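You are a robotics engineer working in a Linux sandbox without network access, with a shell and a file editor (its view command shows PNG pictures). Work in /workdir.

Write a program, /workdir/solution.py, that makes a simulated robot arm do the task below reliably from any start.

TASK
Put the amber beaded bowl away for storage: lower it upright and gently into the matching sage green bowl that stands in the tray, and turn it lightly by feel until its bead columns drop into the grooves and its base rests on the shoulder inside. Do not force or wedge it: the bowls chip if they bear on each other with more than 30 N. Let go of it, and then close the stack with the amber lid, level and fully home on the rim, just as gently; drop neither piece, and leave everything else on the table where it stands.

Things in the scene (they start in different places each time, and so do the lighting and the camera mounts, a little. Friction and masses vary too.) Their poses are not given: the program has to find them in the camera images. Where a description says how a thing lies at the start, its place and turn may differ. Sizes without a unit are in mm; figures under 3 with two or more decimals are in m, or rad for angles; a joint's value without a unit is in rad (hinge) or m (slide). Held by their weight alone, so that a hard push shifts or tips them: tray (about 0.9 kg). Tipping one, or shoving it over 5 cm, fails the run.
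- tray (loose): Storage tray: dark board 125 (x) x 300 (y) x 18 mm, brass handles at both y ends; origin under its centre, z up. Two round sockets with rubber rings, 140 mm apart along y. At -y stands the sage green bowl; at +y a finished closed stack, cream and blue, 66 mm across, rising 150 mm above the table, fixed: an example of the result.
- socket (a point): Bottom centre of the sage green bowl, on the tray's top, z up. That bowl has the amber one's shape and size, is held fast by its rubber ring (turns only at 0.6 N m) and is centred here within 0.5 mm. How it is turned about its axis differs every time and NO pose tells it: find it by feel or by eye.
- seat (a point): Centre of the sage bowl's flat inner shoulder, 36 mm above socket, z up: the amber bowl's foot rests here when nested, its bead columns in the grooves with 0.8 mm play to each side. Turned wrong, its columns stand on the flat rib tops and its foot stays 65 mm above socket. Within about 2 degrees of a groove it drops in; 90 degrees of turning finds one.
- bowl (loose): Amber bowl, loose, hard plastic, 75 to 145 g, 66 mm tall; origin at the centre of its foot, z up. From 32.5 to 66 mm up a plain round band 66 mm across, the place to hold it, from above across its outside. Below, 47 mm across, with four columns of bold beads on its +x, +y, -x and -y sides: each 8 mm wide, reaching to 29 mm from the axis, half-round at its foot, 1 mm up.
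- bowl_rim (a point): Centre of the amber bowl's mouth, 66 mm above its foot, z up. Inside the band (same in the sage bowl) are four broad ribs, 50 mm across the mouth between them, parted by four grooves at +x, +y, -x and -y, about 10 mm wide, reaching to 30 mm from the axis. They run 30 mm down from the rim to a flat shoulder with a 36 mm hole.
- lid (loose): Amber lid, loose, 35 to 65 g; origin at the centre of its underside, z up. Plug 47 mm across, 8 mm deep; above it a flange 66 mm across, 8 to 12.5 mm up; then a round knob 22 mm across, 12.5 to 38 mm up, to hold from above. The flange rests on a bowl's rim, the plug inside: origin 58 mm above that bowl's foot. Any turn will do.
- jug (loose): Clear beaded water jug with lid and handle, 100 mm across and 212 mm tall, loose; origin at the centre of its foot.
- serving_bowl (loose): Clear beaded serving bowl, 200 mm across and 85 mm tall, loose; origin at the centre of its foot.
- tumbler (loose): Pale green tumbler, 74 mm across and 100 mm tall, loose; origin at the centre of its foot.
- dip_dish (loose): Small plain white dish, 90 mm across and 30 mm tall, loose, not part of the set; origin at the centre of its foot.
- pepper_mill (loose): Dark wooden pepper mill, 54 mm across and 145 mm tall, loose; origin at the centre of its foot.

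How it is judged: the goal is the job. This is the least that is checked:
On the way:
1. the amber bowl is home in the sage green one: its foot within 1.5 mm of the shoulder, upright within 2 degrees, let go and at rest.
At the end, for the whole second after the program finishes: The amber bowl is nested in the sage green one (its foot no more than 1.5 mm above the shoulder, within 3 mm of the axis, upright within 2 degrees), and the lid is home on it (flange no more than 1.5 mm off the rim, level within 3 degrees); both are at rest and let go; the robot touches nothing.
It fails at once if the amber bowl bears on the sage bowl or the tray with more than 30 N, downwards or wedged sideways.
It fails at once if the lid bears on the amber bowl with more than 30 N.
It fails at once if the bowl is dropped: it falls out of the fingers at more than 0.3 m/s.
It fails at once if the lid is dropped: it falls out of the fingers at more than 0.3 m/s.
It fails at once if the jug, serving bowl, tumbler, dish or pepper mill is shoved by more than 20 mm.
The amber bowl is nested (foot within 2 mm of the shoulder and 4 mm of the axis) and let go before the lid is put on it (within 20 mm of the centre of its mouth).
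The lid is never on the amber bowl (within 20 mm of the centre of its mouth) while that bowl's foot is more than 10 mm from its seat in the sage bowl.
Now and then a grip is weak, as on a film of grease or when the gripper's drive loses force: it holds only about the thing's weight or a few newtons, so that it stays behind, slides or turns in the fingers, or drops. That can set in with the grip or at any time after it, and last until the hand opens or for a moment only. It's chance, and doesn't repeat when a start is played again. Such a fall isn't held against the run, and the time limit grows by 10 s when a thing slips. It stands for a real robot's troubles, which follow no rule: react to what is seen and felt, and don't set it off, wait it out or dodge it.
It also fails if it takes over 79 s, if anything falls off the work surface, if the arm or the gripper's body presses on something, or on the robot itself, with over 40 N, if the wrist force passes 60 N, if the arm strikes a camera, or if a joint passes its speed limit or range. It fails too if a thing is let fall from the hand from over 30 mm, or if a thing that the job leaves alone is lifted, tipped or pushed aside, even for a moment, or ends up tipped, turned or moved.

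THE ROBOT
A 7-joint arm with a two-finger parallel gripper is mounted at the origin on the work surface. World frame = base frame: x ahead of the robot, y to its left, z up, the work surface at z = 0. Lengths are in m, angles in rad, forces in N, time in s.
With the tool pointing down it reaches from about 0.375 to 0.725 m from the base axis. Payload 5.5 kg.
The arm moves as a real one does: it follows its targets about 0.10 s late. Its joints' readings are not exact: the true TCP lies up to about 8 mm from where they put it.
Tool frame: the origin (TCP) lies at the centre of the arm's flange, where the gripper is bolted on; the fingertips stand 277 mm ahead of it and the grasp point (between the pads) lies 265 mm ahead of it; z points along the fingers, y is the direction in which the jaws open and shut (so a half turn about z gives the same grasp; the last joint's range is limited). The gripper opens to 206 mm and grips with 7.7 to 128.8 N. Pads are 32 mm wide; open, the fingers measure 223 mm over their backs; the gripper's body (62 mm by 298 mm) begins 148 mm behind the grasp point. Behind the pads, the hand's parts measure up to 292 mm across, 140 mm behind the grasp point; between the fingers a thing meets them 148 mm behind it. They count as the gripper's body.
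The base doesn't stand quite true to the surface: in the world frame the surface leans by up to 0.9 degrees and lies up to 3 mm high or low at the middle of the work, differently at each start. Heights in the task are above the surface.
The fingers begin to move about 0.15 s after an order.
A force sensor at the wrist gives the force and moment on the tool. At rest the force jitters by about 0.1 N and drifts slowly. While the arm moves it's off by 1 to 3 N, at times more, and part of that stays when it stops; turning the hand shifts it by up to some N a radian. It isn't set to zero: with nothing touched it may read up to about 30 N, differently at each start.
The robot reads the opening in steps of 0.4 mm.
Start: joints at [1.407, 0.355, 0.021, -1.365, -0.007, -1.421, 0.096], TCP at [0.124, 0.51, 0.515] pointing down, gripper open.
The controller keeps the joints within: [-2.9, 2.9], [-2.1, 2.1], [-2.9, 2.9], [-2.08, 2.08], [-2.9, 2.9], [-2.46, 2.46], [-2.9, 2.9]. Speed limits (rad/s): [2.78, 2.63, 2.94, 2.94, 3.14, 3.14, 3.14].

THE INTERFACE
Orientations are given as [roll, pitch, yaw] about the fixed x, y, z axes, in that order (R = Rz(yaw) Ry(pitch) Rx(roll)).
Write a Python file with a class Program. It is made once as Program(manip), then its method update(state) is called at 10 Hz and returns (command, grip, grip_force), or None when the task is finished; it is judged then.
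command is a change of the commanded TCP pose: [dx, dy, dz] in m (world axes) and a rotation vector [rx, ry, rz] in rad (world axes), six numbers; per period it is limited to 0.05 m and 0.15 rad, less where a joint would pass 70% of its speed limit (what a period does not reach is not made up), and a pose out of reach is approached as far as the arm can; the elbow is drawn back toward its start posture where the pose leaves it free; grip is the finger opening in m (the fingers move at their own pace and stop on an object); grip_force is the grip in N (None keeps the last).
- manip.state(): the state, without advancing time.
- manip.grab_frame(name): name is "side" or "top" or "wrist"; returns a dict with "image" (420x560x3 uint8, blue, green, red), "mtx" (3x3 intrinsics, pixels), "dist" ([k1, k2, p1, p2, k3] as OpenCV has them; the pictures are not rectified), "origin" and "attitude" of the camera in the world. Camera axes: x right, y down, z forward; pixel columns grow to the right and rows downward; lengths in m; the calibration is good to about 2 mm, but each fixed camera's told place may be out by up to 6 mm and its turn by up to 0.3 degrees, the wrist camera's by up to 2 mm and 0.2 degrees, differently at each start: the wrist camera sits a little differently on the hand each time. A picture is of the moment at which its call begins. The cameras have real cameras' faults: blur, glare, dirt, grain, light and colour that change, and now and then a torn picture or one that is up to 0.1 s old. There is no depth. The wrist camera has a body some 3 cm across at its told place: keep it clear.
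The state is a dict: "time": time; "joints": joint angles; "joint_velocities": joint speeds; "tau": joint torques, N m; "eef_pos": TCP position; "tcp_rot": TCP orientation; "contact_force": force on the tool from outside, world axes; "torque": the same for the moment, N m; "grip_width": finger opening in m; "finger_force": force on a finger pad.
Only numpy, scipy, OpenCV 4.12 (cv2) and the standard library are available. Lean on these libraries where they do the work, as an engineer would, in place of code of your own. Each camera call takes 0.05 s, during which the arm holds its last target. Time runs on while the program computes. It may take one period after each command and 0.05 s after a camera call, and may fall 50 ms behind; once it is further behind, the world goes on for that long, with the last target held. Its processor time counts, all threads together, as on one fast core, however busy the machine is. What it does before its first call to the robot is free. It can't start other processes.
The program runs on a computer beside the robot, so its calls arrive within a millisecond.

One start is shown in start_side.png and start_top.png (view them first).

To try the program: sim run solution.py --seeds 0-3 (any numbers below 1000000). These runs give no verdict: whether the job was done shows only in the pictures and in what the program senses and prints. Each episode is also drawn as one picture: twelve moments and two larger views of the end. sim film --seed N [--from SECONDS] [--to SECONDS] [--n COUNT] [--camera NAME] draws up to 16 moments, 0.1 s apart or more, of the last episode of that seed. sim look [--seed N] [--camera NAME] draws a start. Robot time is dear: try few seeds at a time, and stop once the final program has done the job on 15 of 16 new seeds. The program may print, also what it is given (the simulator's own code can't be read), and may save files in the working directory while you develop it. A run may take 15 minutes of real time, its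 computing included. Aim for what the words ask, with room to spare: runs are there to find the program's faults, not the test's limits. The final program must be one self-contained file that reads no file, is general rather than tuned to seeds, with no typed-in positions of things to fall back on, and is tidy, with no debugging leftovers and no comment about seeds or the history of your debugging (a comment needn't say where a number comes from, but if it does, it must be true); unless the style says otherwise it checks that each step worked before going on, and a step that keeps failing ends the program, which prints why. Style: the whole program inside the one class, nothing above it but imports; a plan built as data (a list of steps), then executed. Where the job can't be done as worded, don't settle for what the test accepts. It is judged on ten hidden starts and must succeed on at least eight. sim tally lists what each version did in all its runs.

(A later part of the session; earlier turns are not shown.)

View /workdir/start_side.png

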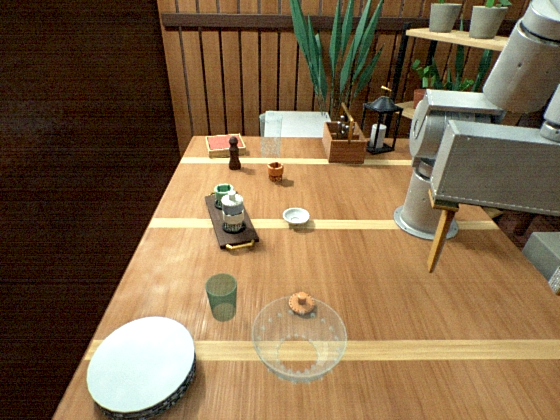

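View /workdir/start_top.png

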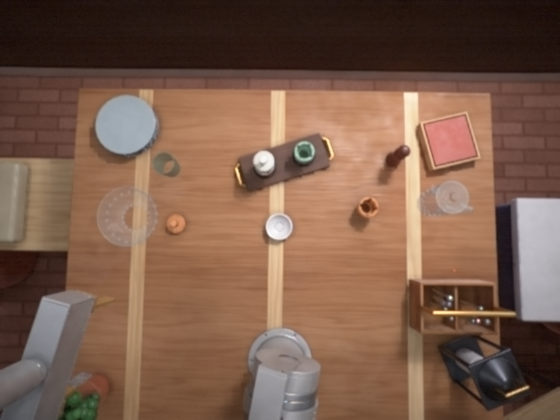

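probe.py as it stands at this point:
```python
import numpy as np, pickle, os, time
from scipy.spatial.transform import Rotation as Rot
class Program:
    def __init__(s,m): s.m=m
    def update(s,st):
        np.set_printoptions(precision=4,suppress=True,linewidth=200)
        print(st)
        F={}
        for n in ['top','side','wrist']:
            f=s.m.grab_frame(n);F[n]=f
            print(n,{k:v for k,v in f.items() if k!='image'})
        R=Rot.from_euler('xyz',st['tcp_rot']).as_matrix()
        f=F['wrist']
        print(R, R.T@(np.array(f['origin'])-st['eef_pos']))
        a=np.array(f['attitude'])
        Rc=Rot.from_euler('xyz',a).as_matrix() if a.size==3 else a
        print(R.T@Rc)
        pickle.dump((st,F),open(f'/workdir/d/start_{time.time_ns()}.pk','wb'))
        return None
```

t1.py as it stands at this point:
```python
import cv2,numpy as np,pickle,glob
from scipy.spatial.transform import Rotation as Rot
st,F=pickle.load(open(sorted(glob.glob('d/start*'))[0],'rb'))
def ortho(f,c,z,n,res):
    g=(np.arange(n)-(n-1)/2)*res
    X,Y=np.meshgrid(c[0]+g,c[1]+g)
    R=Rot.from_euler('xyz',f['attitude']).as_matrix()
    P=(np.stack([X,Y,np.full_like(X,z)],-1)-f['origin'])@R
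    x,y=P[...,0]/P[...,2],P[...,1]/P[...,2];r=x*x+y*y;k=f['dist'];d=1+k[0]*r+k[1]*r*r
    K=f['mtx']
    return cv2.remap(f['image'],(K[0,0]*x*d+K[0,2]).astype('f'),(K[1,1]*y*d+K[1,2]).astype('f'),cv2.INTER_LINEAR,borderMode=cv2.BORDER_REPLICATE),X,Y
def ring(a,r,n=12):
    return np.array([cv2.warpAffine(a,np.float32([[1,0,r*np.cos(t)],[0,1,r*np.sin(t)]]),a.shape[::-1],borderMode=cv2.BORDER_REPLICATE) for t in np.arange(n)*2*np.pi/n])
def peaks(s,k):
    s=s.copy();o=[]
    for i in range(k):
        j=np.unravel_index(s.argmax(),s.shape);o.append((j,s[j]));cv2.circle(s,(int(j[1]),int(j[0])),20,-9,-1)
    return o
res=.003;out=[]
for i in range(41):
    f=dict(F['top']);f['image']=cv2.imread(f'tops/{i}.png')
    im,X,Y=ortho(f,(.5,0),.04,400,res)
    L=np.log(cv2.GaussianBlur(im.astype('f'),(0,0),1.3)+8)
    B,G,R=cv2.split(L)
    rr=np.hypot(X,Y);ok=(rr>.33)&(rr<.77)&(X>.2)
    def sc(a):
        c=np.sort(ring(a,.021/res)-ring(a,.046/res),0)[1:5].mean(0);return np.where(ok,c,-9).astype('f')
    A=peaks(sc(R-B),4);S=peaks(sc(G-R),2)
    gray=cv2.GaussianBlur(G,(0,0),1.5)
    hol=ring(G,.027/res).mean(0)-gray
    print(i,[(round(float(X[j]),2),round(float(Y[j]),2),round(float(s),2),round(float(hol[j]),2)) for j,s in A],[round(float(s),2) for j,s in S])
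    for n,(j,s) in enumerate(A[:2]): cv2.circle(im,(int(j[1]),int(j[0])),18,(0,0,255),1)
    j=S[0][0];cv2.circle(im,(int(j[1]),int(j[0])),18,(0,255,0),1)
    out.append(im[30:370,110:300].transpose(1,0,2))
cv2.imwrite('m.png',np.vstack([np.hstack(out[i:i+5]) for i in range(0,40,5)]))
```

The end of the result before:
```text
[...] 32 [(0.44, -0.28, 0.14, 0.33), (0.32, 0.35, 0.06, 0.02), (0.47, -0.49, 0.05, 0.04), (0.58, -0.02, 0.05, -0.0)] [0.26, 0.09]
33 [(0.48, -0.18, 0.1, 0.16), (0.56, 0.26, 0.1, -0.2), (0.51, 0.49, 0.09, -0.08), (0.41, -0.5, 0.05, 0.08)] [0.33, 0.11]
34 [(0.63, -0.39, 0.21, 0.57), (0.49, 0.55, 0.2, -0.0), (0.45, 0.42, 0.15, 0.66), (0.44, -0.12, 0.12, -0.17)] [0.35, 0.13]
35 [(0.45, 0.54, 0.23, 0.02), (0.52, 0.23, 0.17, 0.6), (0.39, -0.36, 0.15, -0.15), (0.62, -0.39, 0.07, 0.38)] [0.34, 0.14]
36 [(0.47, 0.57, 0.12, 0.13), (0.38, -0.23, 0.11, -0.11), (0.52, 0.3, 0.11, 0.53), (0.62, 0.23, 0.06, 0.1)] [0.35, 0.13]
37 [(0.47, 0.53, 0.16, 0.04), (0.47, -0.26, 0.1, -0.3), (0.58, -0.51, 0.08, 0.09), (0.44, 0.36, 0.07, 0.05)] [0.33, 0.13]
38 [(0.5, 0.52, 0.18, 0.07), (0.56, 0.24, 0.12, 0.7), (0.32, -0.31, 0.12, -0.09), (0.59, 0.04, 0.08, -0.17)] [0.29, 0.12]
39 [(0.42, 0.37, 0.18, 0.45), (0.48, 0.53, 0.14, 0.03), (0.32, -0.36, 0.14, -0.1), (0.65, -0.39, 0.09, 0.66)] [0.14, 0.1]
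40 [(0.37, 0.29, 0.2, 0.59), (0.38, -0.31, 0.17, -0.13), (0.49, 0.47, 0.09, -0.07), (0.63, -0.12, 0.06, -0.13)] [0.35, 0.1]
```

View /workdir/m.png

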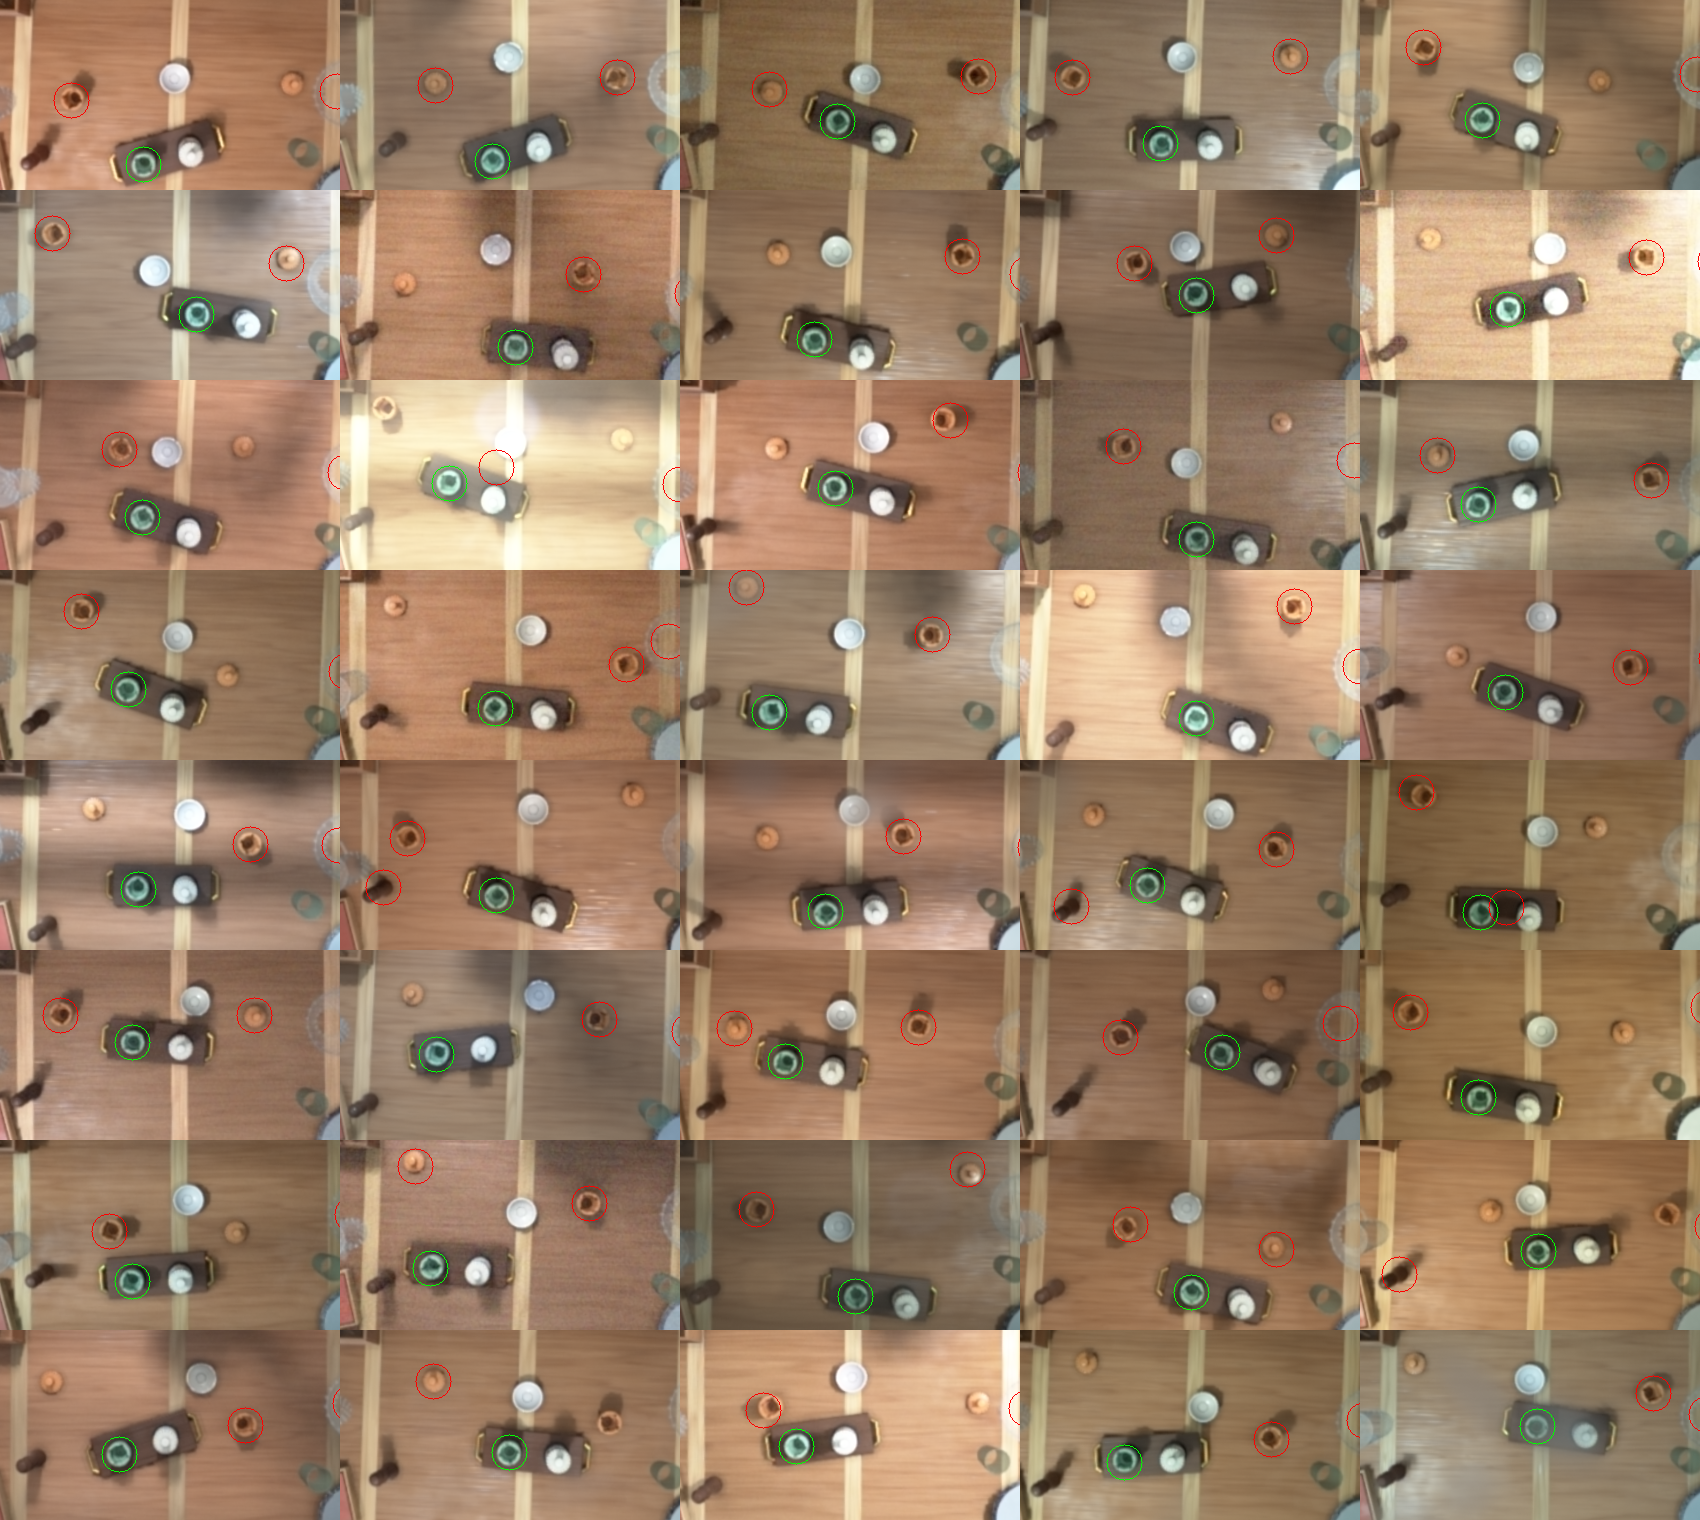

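```bash
cd /workdir; cat > t2.py <<'E'
exec(open('t1.py').read().split('res=.003')[0])
res=.003;out=[]
def blur(a,s):return cv2.GaussianBlur(a,(0,0),s)
for i in range(41):
    f=dict(F['top']);f['image']=cv2.imread(f'tops/{i}.png')
    im,X,Y=ortho(f,(.5,0),.04,400,res)
    bg=cv2.medianBlur(im,61).astype('f');a=blur(im.astype('f'),.8)
    rr=np.hypot(X,Y);ok=(rr>.33)&(rr<.77)&(X>.2)
    d=(a-bg)/bg.mean(2,keepdims=True)
    amb=d[...,2]-d[...,0]
    L=np.log(a+8)
    # round edge
    n=24;t=np.arange(n)*2*np.pi/n
    E=np.zeros((n,)+X.shape,'f')
    gx=cv2.Sobel(L,-1,1,0)/8;gy=cv2.Sobel(L,-1,0,1)/8
    for k in range(n):
        c,s=np.float32(np.cos(t[k])),np.float32(np.sin(t[k]))
        e=np.linalg.norm(gx*c+gy*s,axis=2)-np.linalg.norm(gy*c-gx*s,axis=2)
        E[k]=cv2.warpAffine(e,np.float32([[1,0,-11*c],[0,1,-11*s]]),X.shape)
    edge=np.clip(E,-.04,.04).mean(0)/.04
    warm=np.median(ring(blur(amb,1),.024/res),0)
    G=blur(L[...,1],1)
    hol=np.median(ring(G,.027/res),0)-blur(G,2)
    s=np.where(ok,np.clip(edge,0,9)*np.clip(warm+.02,0,.12)/.12,-9).astype('f')
    A=peaks(s,4)
    print(i,[(round(float(X[j]),2),round(float(Y[j]),2),'|',round(float(s),2),round(float(edge[j]),2),round(float(warm[j]),2),round(float(hol[j]),2)) for j,s in A[:3]])
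    A=sorted(A[:2],key=lambda p:hol[p[0]])
    for n,(j,s) in enumerate(A[:2]): cv2.circle(im,(int(j[1]),int(j[0])),18,(255*n,0,255-255*n),1)
    out.append(im[30:370,110:300].transpose(1,0,2))
cv2.imwrite('m.png',np.vstack([np.hstack(out[i:i+5]) for i in range(0,40,5)]))
E
python3 t2.py
```

View /workdir/m.png

```text
0 [(0.48, 0.36, '|', 1.0, 1.0, 0.17, -0.05), (0.53, -0.3, '|', 0.49, 0.8, 0.05, 0.65), (0.51, 0.52, '|', 0.4, 0.4, 0.14, -0.01)]
1 [(0.48, -0.22, '|', 0.99, 0.99, 0.18, -0.08), (0.47, 0.32, '|', 0.66, 0.66, 0.14, 0.2), (0.6, -0.48, '|', 0.35, 0.35, 0.13, 0.08)]
2 [(0.51, -0.23, '|', 0.95, 0.95, 0.18, -0.07), (0.45, 0.39, '|', 0.68, 0.9, 0.07, 0.8), (0.56, -0.48, '|', 0.55, 0.61, 0.09, 0.01)]
3 [(0.4, 0.3, '|', 1.0, 1.0, 0.27, -0.05), (0.46, -0.36, '|', 0.91, 0.91, 0.22, 0.42), (0.53, -0.46, '|', 0.42, 0.54, 0.07, -0.14)]
4 [(0.48, 0.21, '|', 0.96, 0.96, 0.23, -0.12), (0.38, -0.31, '|', 0.82, 0.82, 0.11, 0.56), (0.46, 0.5, '|', 0.69, 0.69, 0.14, 0.02)]
5 [(0.44, 0.36, '|', 1.0, 1.0, 0.2, -0.03), (0.37, -0.35, '|', 0.95, 0.95, 0.2, 0.49), (0.5, 0.48, '|', 0.32, 0.32, 0.1, 0.01)]
6 [(0.52, -0.32, '|', 0.79, 0.79, 0.17, -0.04), (0.49, 0.22, '|', 0.66, 0.76, 0.08, 0.39), (0.54, 0.55, '|', 0.63, 0.63, 0.15, 0.05)]
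7 [(0.42, -0.22, '|', 1.0, 1.0, 0.27, -0.14), (0.43, 0.34, '|', 0.9, 0.9, 0.18, 0.64), (0.49, 0.54, '|', 0.74, 0.74, 0.16, 0.02)]
8 [(0.36, 0.26, '|', 0.97, 0.97, 0.25, -0.16), (0.45, -0.16, '|', 0.85, 0.85, 0.16, 0.85), (0.21, -0.58, '|', 0.51, 0.51, 0.13, -0.21)]
9 [(0.38, -0.3, '|', 0.83, 0.83, 0.11, -0.07), (0.43, 0.34, '|', 0.7, 0.7, 0.13, 0.62), (0.24, -0.6, '|', 0.28, 0.38, 0.07, 0.08)]
10 [(0.44, 0.23, '|', 0.89, 0.89, 0.12, -0.1), (0.44, -0.15, '|', 0.74, 0.74, 0.15, 0.32), (0.52, 0.53, '|', 0.36, 0.36, 0.11, -0.0)]
11 [(0.31, -0.38, '|', 0.42, 0.76, 0.05, 0.36), (0.54, 0.51, '|', 0.42, 0.49, 0.08, 0.06), (0.61, 0.42, '|', 0.29, 0.38, 0.07, 0.02)]
12 [(0.44, -0.23, '|', 1.0, 1.0, 0.13, -0.12), (0.34, 0.28, '|', 0.96, 0.96, 0.13, 0.72), (0.5, 0.56, '|', 0.8, 0.8, 0.17, -0.0)]
13 [(0.36, 0.27, '|', 0.96, 0.96, 0.16, -0.04), (0.43, -0.2, '|', 0.84, 0.84, 0.15, 0.47), (0.62, -0.44, '|', 0.41, 0.47, 0.08, -0.12)]
14 [(0.46, -0.27, '|', 0.97, 0.97, 0.2, -0.04), (0.52, 0.36, '|', 0.9, 0.9, 0.15, 0.53), (0.55, 0.53, '|', 0.38, 0.38, 0.11, 0.03)]
15 [(0.54, 0.18, '|', 0.95, 0.95, 0.17, -0.04), (0.35, -0.27, '|', 0.9, 0.9, 0.12, 0.51), (0.53, 0.53, '|', 0.79, 0.79, 0.16, 0.0)]
16 [(0.51, 0.35, '|', 0.91, 0.91, 0.11, 0.6), (0.34, -0.35, '|', 0.59, 1.0, 0.05, -0.07), (0.44, 0.48, '|', 0.46, 0.46, 0.1, -0.04)]
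17 [(0.28, -0.31, '|', 0.99, 0.99, 0.15, -0.04), (0.43, 0.24, '|', 0.87, 0.87, 0.21, 0.69), (0.57, -0.46, '|', 0.26, 0.43, 0.05, -0.13)]
18 [(0.3, -0.32, '|', 0.8, 0.98, 0.08, -0.05), (0.35, 0.31, '|', 0.75, 0.83, 0.09, 0.63), (0.52, 0.51, '|', 0.59, 0.59, 0.1, 0.0)]
19 [(0.48, -0.22, '|', 0.91, 0.91, 0.11, 0.02), (0.52, 0.31, '|', 0.9, 0.9, 0.12, 0.47), (0.5, 0.56, '|', 0.62, 0.62, 0.14, 0.0)]
20 [(0.38, -0.23, '|', 0.95, 0.95, 0.16, 0.09), (0.49, 0.24, '|', 0.89, 0.89, 0.16, 0.54), (0.48, 0.52, '|', 0.58, 0.58, 0.11, -0.03)]
21 [(0.34, 0.37, '|', 1.0, 1.0, 0.18, -0.02), (0.46, -0.3, '|', 0.95, 0.95, 0.12, 0.46), (0.47, 0.54, '|', 0.28, 0.31, 0.09, 0.02)]
22 [(0.47, -0.24, '|', 1.0, 1.0, 0.25, -0.08), (0.45, 0.16, '|', 0.86, 0.86, 0.18, 0.69), (0.48, 0.56, '|', 0.42, 0.48, 0.08, -0.02)]
23 [(0.4, -0.29, '|', 0.97, 0.97, 0.25, -0.05), (0.49, 0.26, '|', 0.86, 0.86, 0.11, 0.65), (0.53, 0.53, '|', 0.54, 0.54, 0.13, 0.04)]
24 [(0.43, 0.2, '|', 1.0, 1.0, 0.15, -0.1), (0.34, -0.33, '|', 0.9, 0.9, 0.12, 0.21), (0.56, -0.51, '|', 0.4, 0.4, 0.13, -0.02)]
25 [(0.43, 0.25, '|', 0.96, 0.96, 0.22, -0.1), (0.42, -0.33, '|', 0.83, 0.83, 0.12, 0.52), (0.6, -0.44, '|', 0.34, 0.39, 0.08, -0.15)]
26 [(0.47, 0.54, '|', 0.97, 0.97, 0.19, -0.01), (0.37, -0.29, '|', 0.93, 0.93, 0.16, 0.0), (0.44, 0.26, '|', 0.79, 0.79, 0.12, 0.63)]
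27 [(0.47, -0.34, '|', 0.95, 0.95, 0.22, -0.02), (0.46, 0.2, '|', 0.63, 0.9, 0.06, 0.71), (0.47, -0.11, '|', 0.6, 0.6, 0.1, -0.06)]
28 [(0.35, 0.25, '|', 1.0, 1.0, 0.19, -0.11), (0.44, 0.45, '|', 0.48, 0.48, 0.14, 0.02), (0.49, -0.21, '|', 0.44, 0.81, 0.04, 0.58)]
29 [(0.48, 0.28, '|', 1.0, 1.0, 0.16, 0.01), (0.41, -0.36, '|', 0.91, 0.91, 0.11, 0.66), (0.39, 0.54, '|', 0.65, 0.65, 0.11, 0.02)]
30 [(0.51, 0.19, '|', 1.0, 1.0, 0.14, -0.12), (0.46, 0.55, '|', 0.83, 0.83, 0.16, -0.02), (0.5, -0.18, '|', 0.58, 0.86, 0.06, 0.64)]
31 [(0.43, 0.24, '|', 0.97, 0.97, 0.18, 0.39), (0.29, -0.29, '|', 0.96, 0.96, 0.26, -0.08), (0.21, -0.57, '|', 0.55, 0.55, 0.11, 0.01)]
32 [(0.33, 0.36, '|', 1.0, 1.0, 0.15, -0.06), (0.44, -0.28, '|', 0.84, 0.84, 0.1, 0.26), (0.47, -0.49, '|', 0.31, 0.6, 0.04, 0.01)]
33 [(0.55, 0.25, '|', 1.0, 1.0, 0.18, -0.11), (0.5, -0.19, '|', 0.73, 0.73, 0.1, 0.57), (0.51, 0.51, '|', 0.36, 0.36, 0.11, 0.02)]
34 [(0.44, -0.12, '|', 0.92, 0.92, 0.13, -0.01), (0.45, 0.41, '|', 0.87, 0.87, 0.1, 0.64), (0.49, 0.55, '|', 0.74, 0.74, 0.13, -0.01)]
35 [(0.52, 0.22, '|', 0.95, 0.95, 0.11, 0.54), (0.38, -0.36, '|', 0.93, 0.93, 0.2, -0.03), (0.46, 0.54, '|', 0.82, 0.82, 0.17, 0.01)]
36 [(0.38, -0.23, '|', 0.98, 0.98, 0.2, -0.06), (0.51, 0.31, '|', 0.86, 0.86, 0.1, 0.48), (0.5, 0.1, '|', 0.44, 0.52, 0.08, -0.07)]
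37 [(0.47, -0.24, '|', 0.96, 0.96, 0.11, 0.47), (0.45, 0.39, '|', 0.78, 0.93, 0.08, 0.04), (0.47, 0.54, '|', 0.58, 0.62, 0.09, 0.02)]
38 [(0.32, -0.31, '|', 0.85, 0.85, 0.15, 0.04), (0.5, 0.52, '|', 0.69, 0.69, 0.15, 0.04), (0.56, 0.25, '|', 0.67, 0.91, 0.07, 0.65)]
39 [(0.33, -0.34, '|', 0.89, 0.89, 0.17, 0.02), (0.41, 0.36, '|', 0.89, 0.89, 0.11, 0.47), (0.49, 0.54, '|', 0.55, 0.55, 0.11, 0.02)]
40 [(0.38, -0.3, '|', 0.96, 0.96, 0.23, -0.11), (0.37, 0.28, '|', 0.89, 0.89, 0.13, 0.52), (0.53, -0.51, '|', 0.28, 0.34, 0.08, -0.0)]
```

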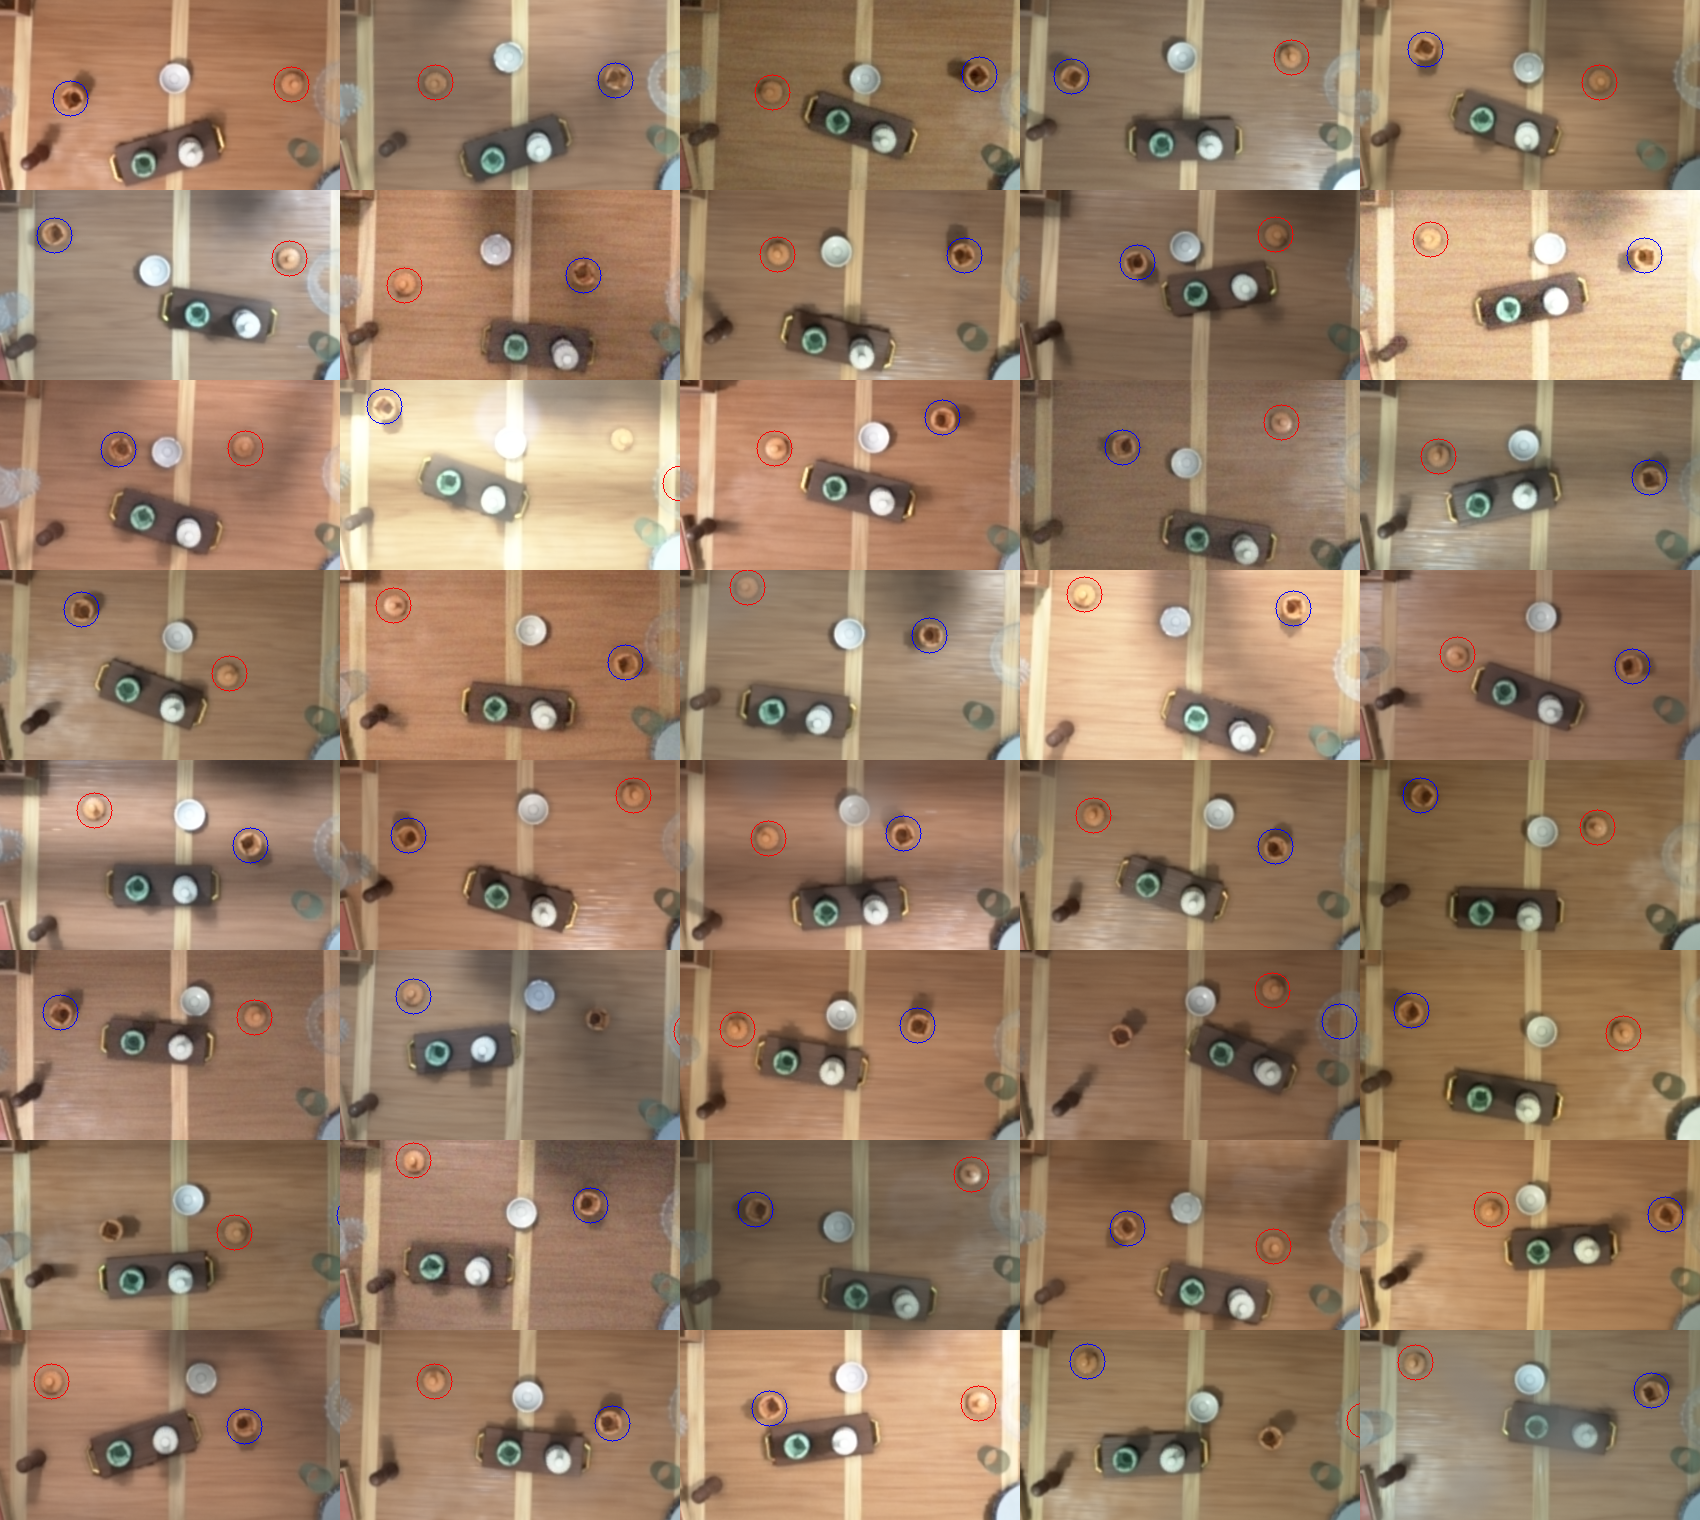

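```bash
cd /workdir; cat > t2.py <<'E'
exec(open('t1.py').read().split('res=.003')[0])
import time
res=.003;out=[]
def blur(a,s):return cv2.GaussianBlur(a,(0,0),s)
def scores(f):
    im,X,Y=ortho(f,(.5,0),.04,400,res)
    bg=cv2.resize(cv2.medianBlur(cv2.resize(im,None,fx=.25,fy=.25,interpolation=cv2.INTER_AREA),31),X.shape[::-1]).astype('f');a=blur(im.astype('f'),.8)
    rr=np.hypot(X,Y);ok=(rr>.33)&(rr<.77)&(X>.2)
    L=np.log(a+8)
    n=24;t=np.arange(n)*2*np.pi/n
    E=np.zeros((n,)+X.shape,'f')
    gx=cv2.Sobel(L,-1,1,0)/8;gy=cv2.Sobel(L,-1,0,1)/8
    for k in range(n):
        c,s=np.float32(np.cos(t[k])),np.float32(np.sin(t[k]))
        e=np.linalg.norm(gx*c+gy*s,axis=2)-np.linalg.norm(gy*c-gx*s,axis=2)
        E[k]=cv2.warpAffine(e,np.float32([[1,0,-11*c],[0,1,-11*s]]),X.shape)
    edge=np.clip(E,-.04,.04).mean(0)/.04
    D=L-np.log(bg+8)
    sat=blur(D[...,2]-D[...,0],1)
    warm=np.median(ring(sat,.022/res),0)
    sur=np.median(ring(sat,.065/res),0)
    G=blur(L[...,1],1)
    hol=np.median(ring(G,.027/res),0)-blur(G,2)
    base=edge+np.clip(warm,-1,.1)*4+np.minimum(sur,0)*3
    green=np.median(ring(blur(D[...,1]-D[...,2],1),.022/res),0)
    S=dict(bowl=base+np.clip(hol,-1,.4)*2,lid=base-np.maximum(hol-.05,0)*3,sage=edge+4*np.minimum(green,.5)+np.clip(hol,-1,.4))
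    return im,X,Y,{k:np.where(ok,v,-9).astype('f') for k,v in S.items()}
if __name__=='__main__':
  for i in range(41):
    f=dict(F['top']);f['image']=cv2.imread(f'tops/{i}.png')
    t0=time.time();im,X,Y,S=scores(f)
    print(i,end=' ')
    for (k,s),col in zip(S.items(),[(255,0,0),(0,0,255),(0,255,0)]):
        A=peaks(s,2);j=A[0][0];print(k,round(float(X[j]),2),round(float(Y[j]),2),[round(float(s),2) for j,s in A],end='   ')
        cv2.circle(im,(int(j[1]),int(j[0])),18,col,1)
    print(round(time.time()-t0,2))
    out.append(im[30:370,110:300].transpose(1,0,2))
  cv2.imwrite('m.png',np.vstack([np.hstack(out[i:i+5]) for i in range(0,40,5)]))
E
python3 t2.py
```

```text
0 bowl 0.53 -0.3 [1.99, 1.58]   lid 0.48 0.36 [1.38, 0.89]   sage 0.73 -0.07 [3.3, 2.2]   0.3
1 bowl 0.46 0.31 [1.69, 1.31]   lid 0.48 -0.22 [1.38, 1.03]   sage 0.71 -0.05 [3.4, 1.93]   0.26
2 bowl 0.46 0.38 [2.16, 1.72]   lid 0.51 -0.23 [1.35, 1.02]   sage 0.6 -0.04 [3.39, 2.12]   0.27
3 bowl 0.46 -0.36 [2.11, 1.45]   lid 0.4 0.3 [1.4, 1.11]   sage 0.67 -0.09 [3.31, 1.88]   0.27
4 bowl 0.38 -0.32 [2.06, 1.62]   lid 0.48 0.21 [1.36, 1.01]   sage 0.59 -0.15 [3.32, 1.9]   0.27
5 bowl 0.37 -0.35 [2.1, 1.48]   lid 0.44 0.36 [1.4, 1.18]   sage 0.6 0.09 [3.2, 1.7]   0.27
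6 bowl 0.49 0.22 [1.94, 1.58]   lid 0.52 -0.32 [1.19, 0.98]   sage 0.7 0.02 [3.36, 2.04]   0.28
7 bowl 0.43 0.34 [2.1, 1.87]   lid 0.42 -0.22 [1.39, 0.95]   sage 0.68 -0.11 [3.29, 1.95]   0.29
8 bowl 0.45 -0.16 [2.05, 1.91]   lid 0.36 0.26 [1.35, 0.99]   sage 0.54 0.02 [3.4, 1.97]   0.28
9 bowl 0.43 0.34 [1.77, 1.18]   lid 0.38 -0.3 [1.14, 0.92]   sage 0.59 -0.07 [3.13, 1.64]   0.29
10 bowl 0.43 -0.15 [1.87, 1.73]   lid 0.44 0.23 [1.28, 1.12]   sage 0.64 -0.08 [3.37, 2.06]   0.28
11 bowl 0.31 -0.38 [1.93, 1.22]   lid 0.29 -0.38 [0.86, 0.76]   sage 0.54 -0.18 [2.56, 1.33]   0.26
12 bowl 0.34 0.28 [2.16, 1.66]   lid 0.43 -0.22 [1.24, 1.19]   sage 0.56 -0.05 [3.4, 2.15]   0.28
13 bowl 0.43 -0.2 [2.03, 1.31]   lid 0.36 0.27 [1.31, 1.12]   sage 0.71 0.02 [3.22, 1.99]   0.28
14 bowl 0.52 0.36 [2.1, 1.51]   lid 0.46 -0.27 [1.32, 1.07]   sage 0.61 -0.16 [2.97, 1.76]   0.27
15 bowl 0.35 -0.27 [2.07, 1.6]   lid 0.55 0.18 [1.32, 1.08]   sage 0.59 -0.13 [3.25, 2.06]   0.28
16 bowl 0.51 0.35 [2.11, 1.76]   lid 0.52 0.36 [1.19, 1.07]   sage 0.65 -0.05 [3.38, 2.19]   0.29
17 bowl 0.43 0.24 [1.94, 1.44]   lid 0.28 -0.31 [1.26, 0.97]   sage 0.65 -0.24 [3.28, 1.83]   0.27
18 bowl 0.35 0.31 [2.03, 1.21]   lid 0.3 -0.32 [1.31, 0.96]   sage 0.68 0.02 [3.08, 1.86]   0.27
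19 bowl 0.52 0.31 [2.1, 1.89]   lid 0.48 -0.22 [1.31, 1.0]   sage 0.6 -0.08 [3.36, 2.05]   0.28
20 bowl 0.49 0.24 [2.09, 2.04]   lid 0.38 -0.23 [1.31, 1.09]   sage 0.62 -0.1 [3.31, 1.96]   0.29
21 bowl 0.46 -0.3 [2.15, 1.96]   lid 0.34 0.37 [1.4, 1.04]   sage 0.64 -0.04 [3.35, 2.08]   0.27
22 bowl 0.45 0.16 [2.06, 1.63]   lid 0.47 -0.24 [1.4, 1.0]   sage 0.69 -0.08 [3.32, 2.06]   0.26
23 bowl 0.49 0.26 [2.05, 1.84]   lid 0.4 -0.29 [1.37, 1.05]   sage 0.61 -0.13 [3.08, 1.99]   0.27
24 bowl 0.35 -0.32 [2.07, 1.8]   lid 0.34 -0.33 [1.29, 1.27]   sage 0.69 -0.15 [3.4, 2.1]   0.28
25 bowl 0.42 -0.33 [2.02, 1.51]   lid 0.42 0.26 [1.34, 0.81]   sage 0.51 -0.11 [3.25, 2.01]   0.28
26 bowl 0.44 0.26 [1.96, 1.33]   lid 0.37 -0.29 [1.33, 1.02]   sage 0.54 -0.22 [3.34, 1.75]   0.27
27 bowl 0.46 0.2 [2.06, 1.34]   lid 0.47 -0.34 [1.35, 0.93]   sage 0.57 -0.2 [3.4, 2.09]   0.27
28 bowl 0.49 -0.2 [1.93, 1.61]   lid 0.35 0.25 [1.4, 0.92]   sage 0.54 0.1 [3.35, 2.04]   0.27
29 bowl 0.41 -0.36 [2.11, 1.69]   lid 0.47 0.28 [1.32, 1.01]   sage 0.68 -0.15 [3.39, 2.1]   0.27
30 bowl 0.5 -0.18 [2.03, 1.82]   lid 0.51 0.19 [1.36, 0.96]   sage 0.66 -0.12 [3.4, 2.16]   0.27
31 bowl 0.42 0.24 [2.16, 1.61]   lid 0.29 -0.29 [1.32, 1.16]   sage 0.61 -0.24 [3.31, 1.89]   0.27
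32 bowl 0.44 -0.27 [2.08, 1.42]   lid 0.33 0.36 [1.34, 1.19]   sage 0.7 0.02 [3.14, 2.0]   0.26
33 bowl 0.49 -0.2 [1.95, 1.49]   lid 0.55 0.25 [1.4, 1.03]   sage 0.69 0.0 [3.37, 2.16]   0.26
34 bowl 0.45 0.42 [2.09, 1.7]   lid 0.44 -0.12 [1.31, 1.04]   sage 0.57 0.02 [3.4, 2.13]   0.26
35 bowl 0.52 0.22 [2.15, 1.84]   lid 0.38 -0.36 [1.33, 1.16]   sage 0.6 -0.15 [3.4, 2.02]   0.26
36 bowl 0.5 0.3 [2.08, 1.66]   lid 0.38 -0.23 [1.34, 1.03]   sage 0.6 -0.0 [3.28, 2.03]   0.28
37 bowl 0.47 -0.24 [2.16, 1.37]   lid 0.45 0.39 [1.21, 1.14]   sage 0.58 -0.16 [3.32, 1.88]   0.28
38 bowl 0.56 0.25 [2.11, 1.56]   lid 0.32 -0.31 [1.25, 1.08]   sage 0.62 -0.2 [3.39, 2.18]   0.27
39 bowl 0.41 0.36 [2.09, 1.62]   lid 0.33 -0.34 [1.26, 1.23]   sage 0.52 0.02 [2.43, 1.89]   0.26
40 bowl 0.37 0.28 [2.03, 1.41]   lid 0.38 -0.3 [1.32, 0.91]   sage 0.64 -0.03 [3.38, 2.07]   0.27
```

```bash
cd /workdir; cat > probe.py <<'E'
import numpy as np, pickle, os, time, cv2
from scipy.spatial.transform import Rotation as Rot
src=open('/workdir/t1.py').read().split('res=.003')[0].split('\n');src=[l for l in src if not l.startswith('st,F')]
exec('\n'.join(src)); exec(open('/workdir/t2.py').read().split('\n',1)[1].split("if __name__")[0])
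class Program:
    def __init__(s,m): s.m=m;s.g=s.run();s.F=[];s.log=[];s.grip=.11;s.gf=30;s.p=None
    def update(s,st):
        s.st=st
        if s.p is None: s.p=np.array(st['eef_pos']);s.R=Rot.from_euler('xyz',st['tcp_rot'])
        try: p,R=next(s.g)
        except StopIteration:
            pickle.dump((s.F,s.log),open(f'/workdir/d/p_{time.time_ns()}.pk','wb'));return None
        c=np.r_[p-s.p,(R*s.R.inv()).as_rotvec()];s.p=p;s.R=R
        s.log.append((st,p,R.as_rotvec()))
        return c,s.grip,s.gf
    def move(s,p,yaw,v=.3):
        p=np.array(p)+[0,0,.265];R=Rot.from_euler('xyz',[np.pi,0,yaw]);p0,R0=s.p,s.R;w=(R*R0.inv()).as_rotvec()
        n=int(max(np.linalg.norm(p-p0)/v,np.linalg.norm(w)/.8,.4)*15)+1
        for i in range(1,n+1):
            u=i/n;u=u*u*(3-2*u);yield p0+u*(p-p0),Rot.from_rotvec(w*u)*R0
        yield from s.wait(5)
        print('err',np.round((s.st['eef_pos']-s.p)*1e3,2),s.st['time'],np.round(s.st['joints'],2),np.round(s.st['contact_force'],1))
    def wait(s,n):
        for i in range(n): yield s.p,s.R
    def snap(s,tag,n='wrist'):
        f=s.m.grab_frame(n);s.F.append((tag,f,s.st));return f
    def run(s):
        f=s.snap('top','top');s.snap('side','side');im,X,Y,S=scores(f);P={}
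        for k in S: j=peaks(S[k],1)[0][0];P[k]=np.array([X[j],Y[j]])
        print(P);o=np.array(f['origin'])
        for k,z in dict(sage=.084,bowl=.066,lid=.0125).items(): P[k]=o[:2]+(P[k]-o[:2])*(o[2]-z)/(o[2]-.04)
        y=np.pi/2
        yield from s.move([*P['sage'],.2],y);s.snap('sage_hi')
        yield from s.move([*P['sage'],.11],y);s.snap('sage')
        yield from s.move([*P['sage'],.2],y)
        yield from s.move([*P['lid'],.2],y)
        yield from s.move([*P['lid'],.07],y);s.snap('lid')
        yield from s.move([*P['lid'],.2],y)
        yield from s.move([*P['bowl'],.2],y)
        yield from s.move([*P['bowl'],.095],y);s.snap('bowl')
        yield from s.move([*P['bowl'],.052],y,.1);s.snap('bowl_lo')
        s.snap('side','side')
E
sim run probe.py --seeds 0-1; cat > v.py <<'E'
import pickle,glob,cv2,numpy as np
rows=[]
for fn in sorted(glob.glob('d/p_*'))[-2:]:
    F,log=pickle.load(open(fn,'rb'))
    I=[f['image'] for t,f,s in F[2:]]
    rows+=[np.hstack(I[:3]),np.hstack(I[3:6])]
cv2.imwrite('m.png',np.vstack(rows))
E
python3 v.py
```

View /workdir/m.png

```text
seed 0: ran (16.42 s, 0.22 s of it while the program computed)
  peaks (forces smoothed over 0.04 s; joint_speed as a share of its limit): {'wrist_N': 2.81, 'joint_speed': 0.26}
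  printed:
    {'bowl': array([ 0.5345, -0.1605]), 'lid': array([ 0.5315, -0.1695]), 'sage': array([ 0.7055, -0.0255])}
    err [ 0.83  0.42 -0.91] 4.8167 [-0.01  0.77  0.11 -0.8  -0.08 -1.58 -1.5 ] [  3.2   7.  -11.9]
    err [-0.17  0.23  1.08] 6.0667 [-0.01  0.8   0.1  -1.   -0.07 -1.35 -1.5 ] [  3.2   7.  -11.3]
    err [0.22 0.17 0.19] 7.3167 [-0.04  0.75  0.17 -0.82 -0.12 -1.57 -1.48] [  3.3   7.  -11.8]
    err [ 0.02 -0.03  0.76] 8.9167 [-0.24  0.46  0.02 -1.35 -0.01 -1.34 -1.79] [  3.1   7.  -11.7]
    err [-0.46  0.31  0.17] 10.1167 [-0.23  0.57 -0.   -1.55  0.   -1.02 -1.8 ] [  3.5   7.  -11.6]
    err [0.26 0.07 0.01] 11.3667 [-0.25  0.46  0.03 -1.35 -0.01 -1.33 -1.79] [  2.8   7.  -11.6]
    err [0.13 0.54 0.51] 12.5667 [-0.22  0.44  0.03 -1.38 -0.01 -1.33 -1.76] [  3.2   7.2 -11.8]
    err [-0.35  0.27  1.02] 13.7667 [-0.21  0.53  0.   -1.54 -0.   -1.07 -1.77] [  3.2   7.2 -11.3]
    err [-0.11  0.15 -0.09] 15.0167 [-0.2   0.58 -0.   -1.59  0.   -0.97 -1.78] [  3.    7.  -11.7]
seed 1: ran (18.93 s, 0.23 s of it while the program computed)
  peaks (forces smoothed over 0.04 s; joint_speed as a share of its limit): {'wrist_N': 2.92, 'joint_speed': 0.24}
  printed:
    {'bowl': array([0.4625, 0.3135]), 'lid': array([ 0.4775, -0.2235]), 'sage': array([ 0.7115, -0.0525])}
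    err [ 0.8   0.38 -0.89] 4.9333 [-0.05  0.79  0.12 -0.76 -0.09 -1.6  -1.54] [ 1.1 -6.4 -2.9]
    err [-0.11  0.48  1.04] 6.1833 [-0.05  0.81  0.11 -0.96 -0.08 -1.37 -1.53] [ 1.1 -6.  -2.9]
    err [0.21 0.14 0.21] 7.4333 [-0.08  0.78  0.18 -0.78 -0.13 -1.59 -1.52] [ 1.4 -6.3 -2.8]
    err [ 0.19 -0.01  0.59] 9.4333 [-0.34  0.4  -0.02 -1.44  0.01 -1.3  -1.93] [ 1.7 -6.  -2.8]
    err [-0.15  0.27  1.17] 10.6333 [-0.34  0.52 -0.03 -1.64  0.02 -0.98 -1.94] [ 1.5 -6.3 -3.2]
    err [ 0.37  0.01 -0.5 ] 11.8833 [-0.35  0.4  -0.01 -1.44  0.   -1.3  -1.93] [ 1.1 -6.3 -3.1]
    err [ 0.34 -0.32  0.66] 15.0833 [ 0.57  0.41  0.15 -1.42 -0.06 -1.32 -0.85] [ 1.3 -6.6 -2.8]
    err [-0.35 -0.3   0.36] 16.2833 [ 0.62  0.51  0.08 -1.57 -0.04 -1.07 -0.86] [ 1.2 -6.4 -3.2]
    err [-0.75 -0.55  0.13] 17.5333 [ 0.65  0.57  0.04 -1.61 -0.03 -0.97 -0.88] [ 1.5 -6.4 -3. ]
seed 0 drawn, picture: /workdir/pics/film_4_0.png
seed 1 drawn, picture: /workdir/pics/film_4_1.png
2 run
```

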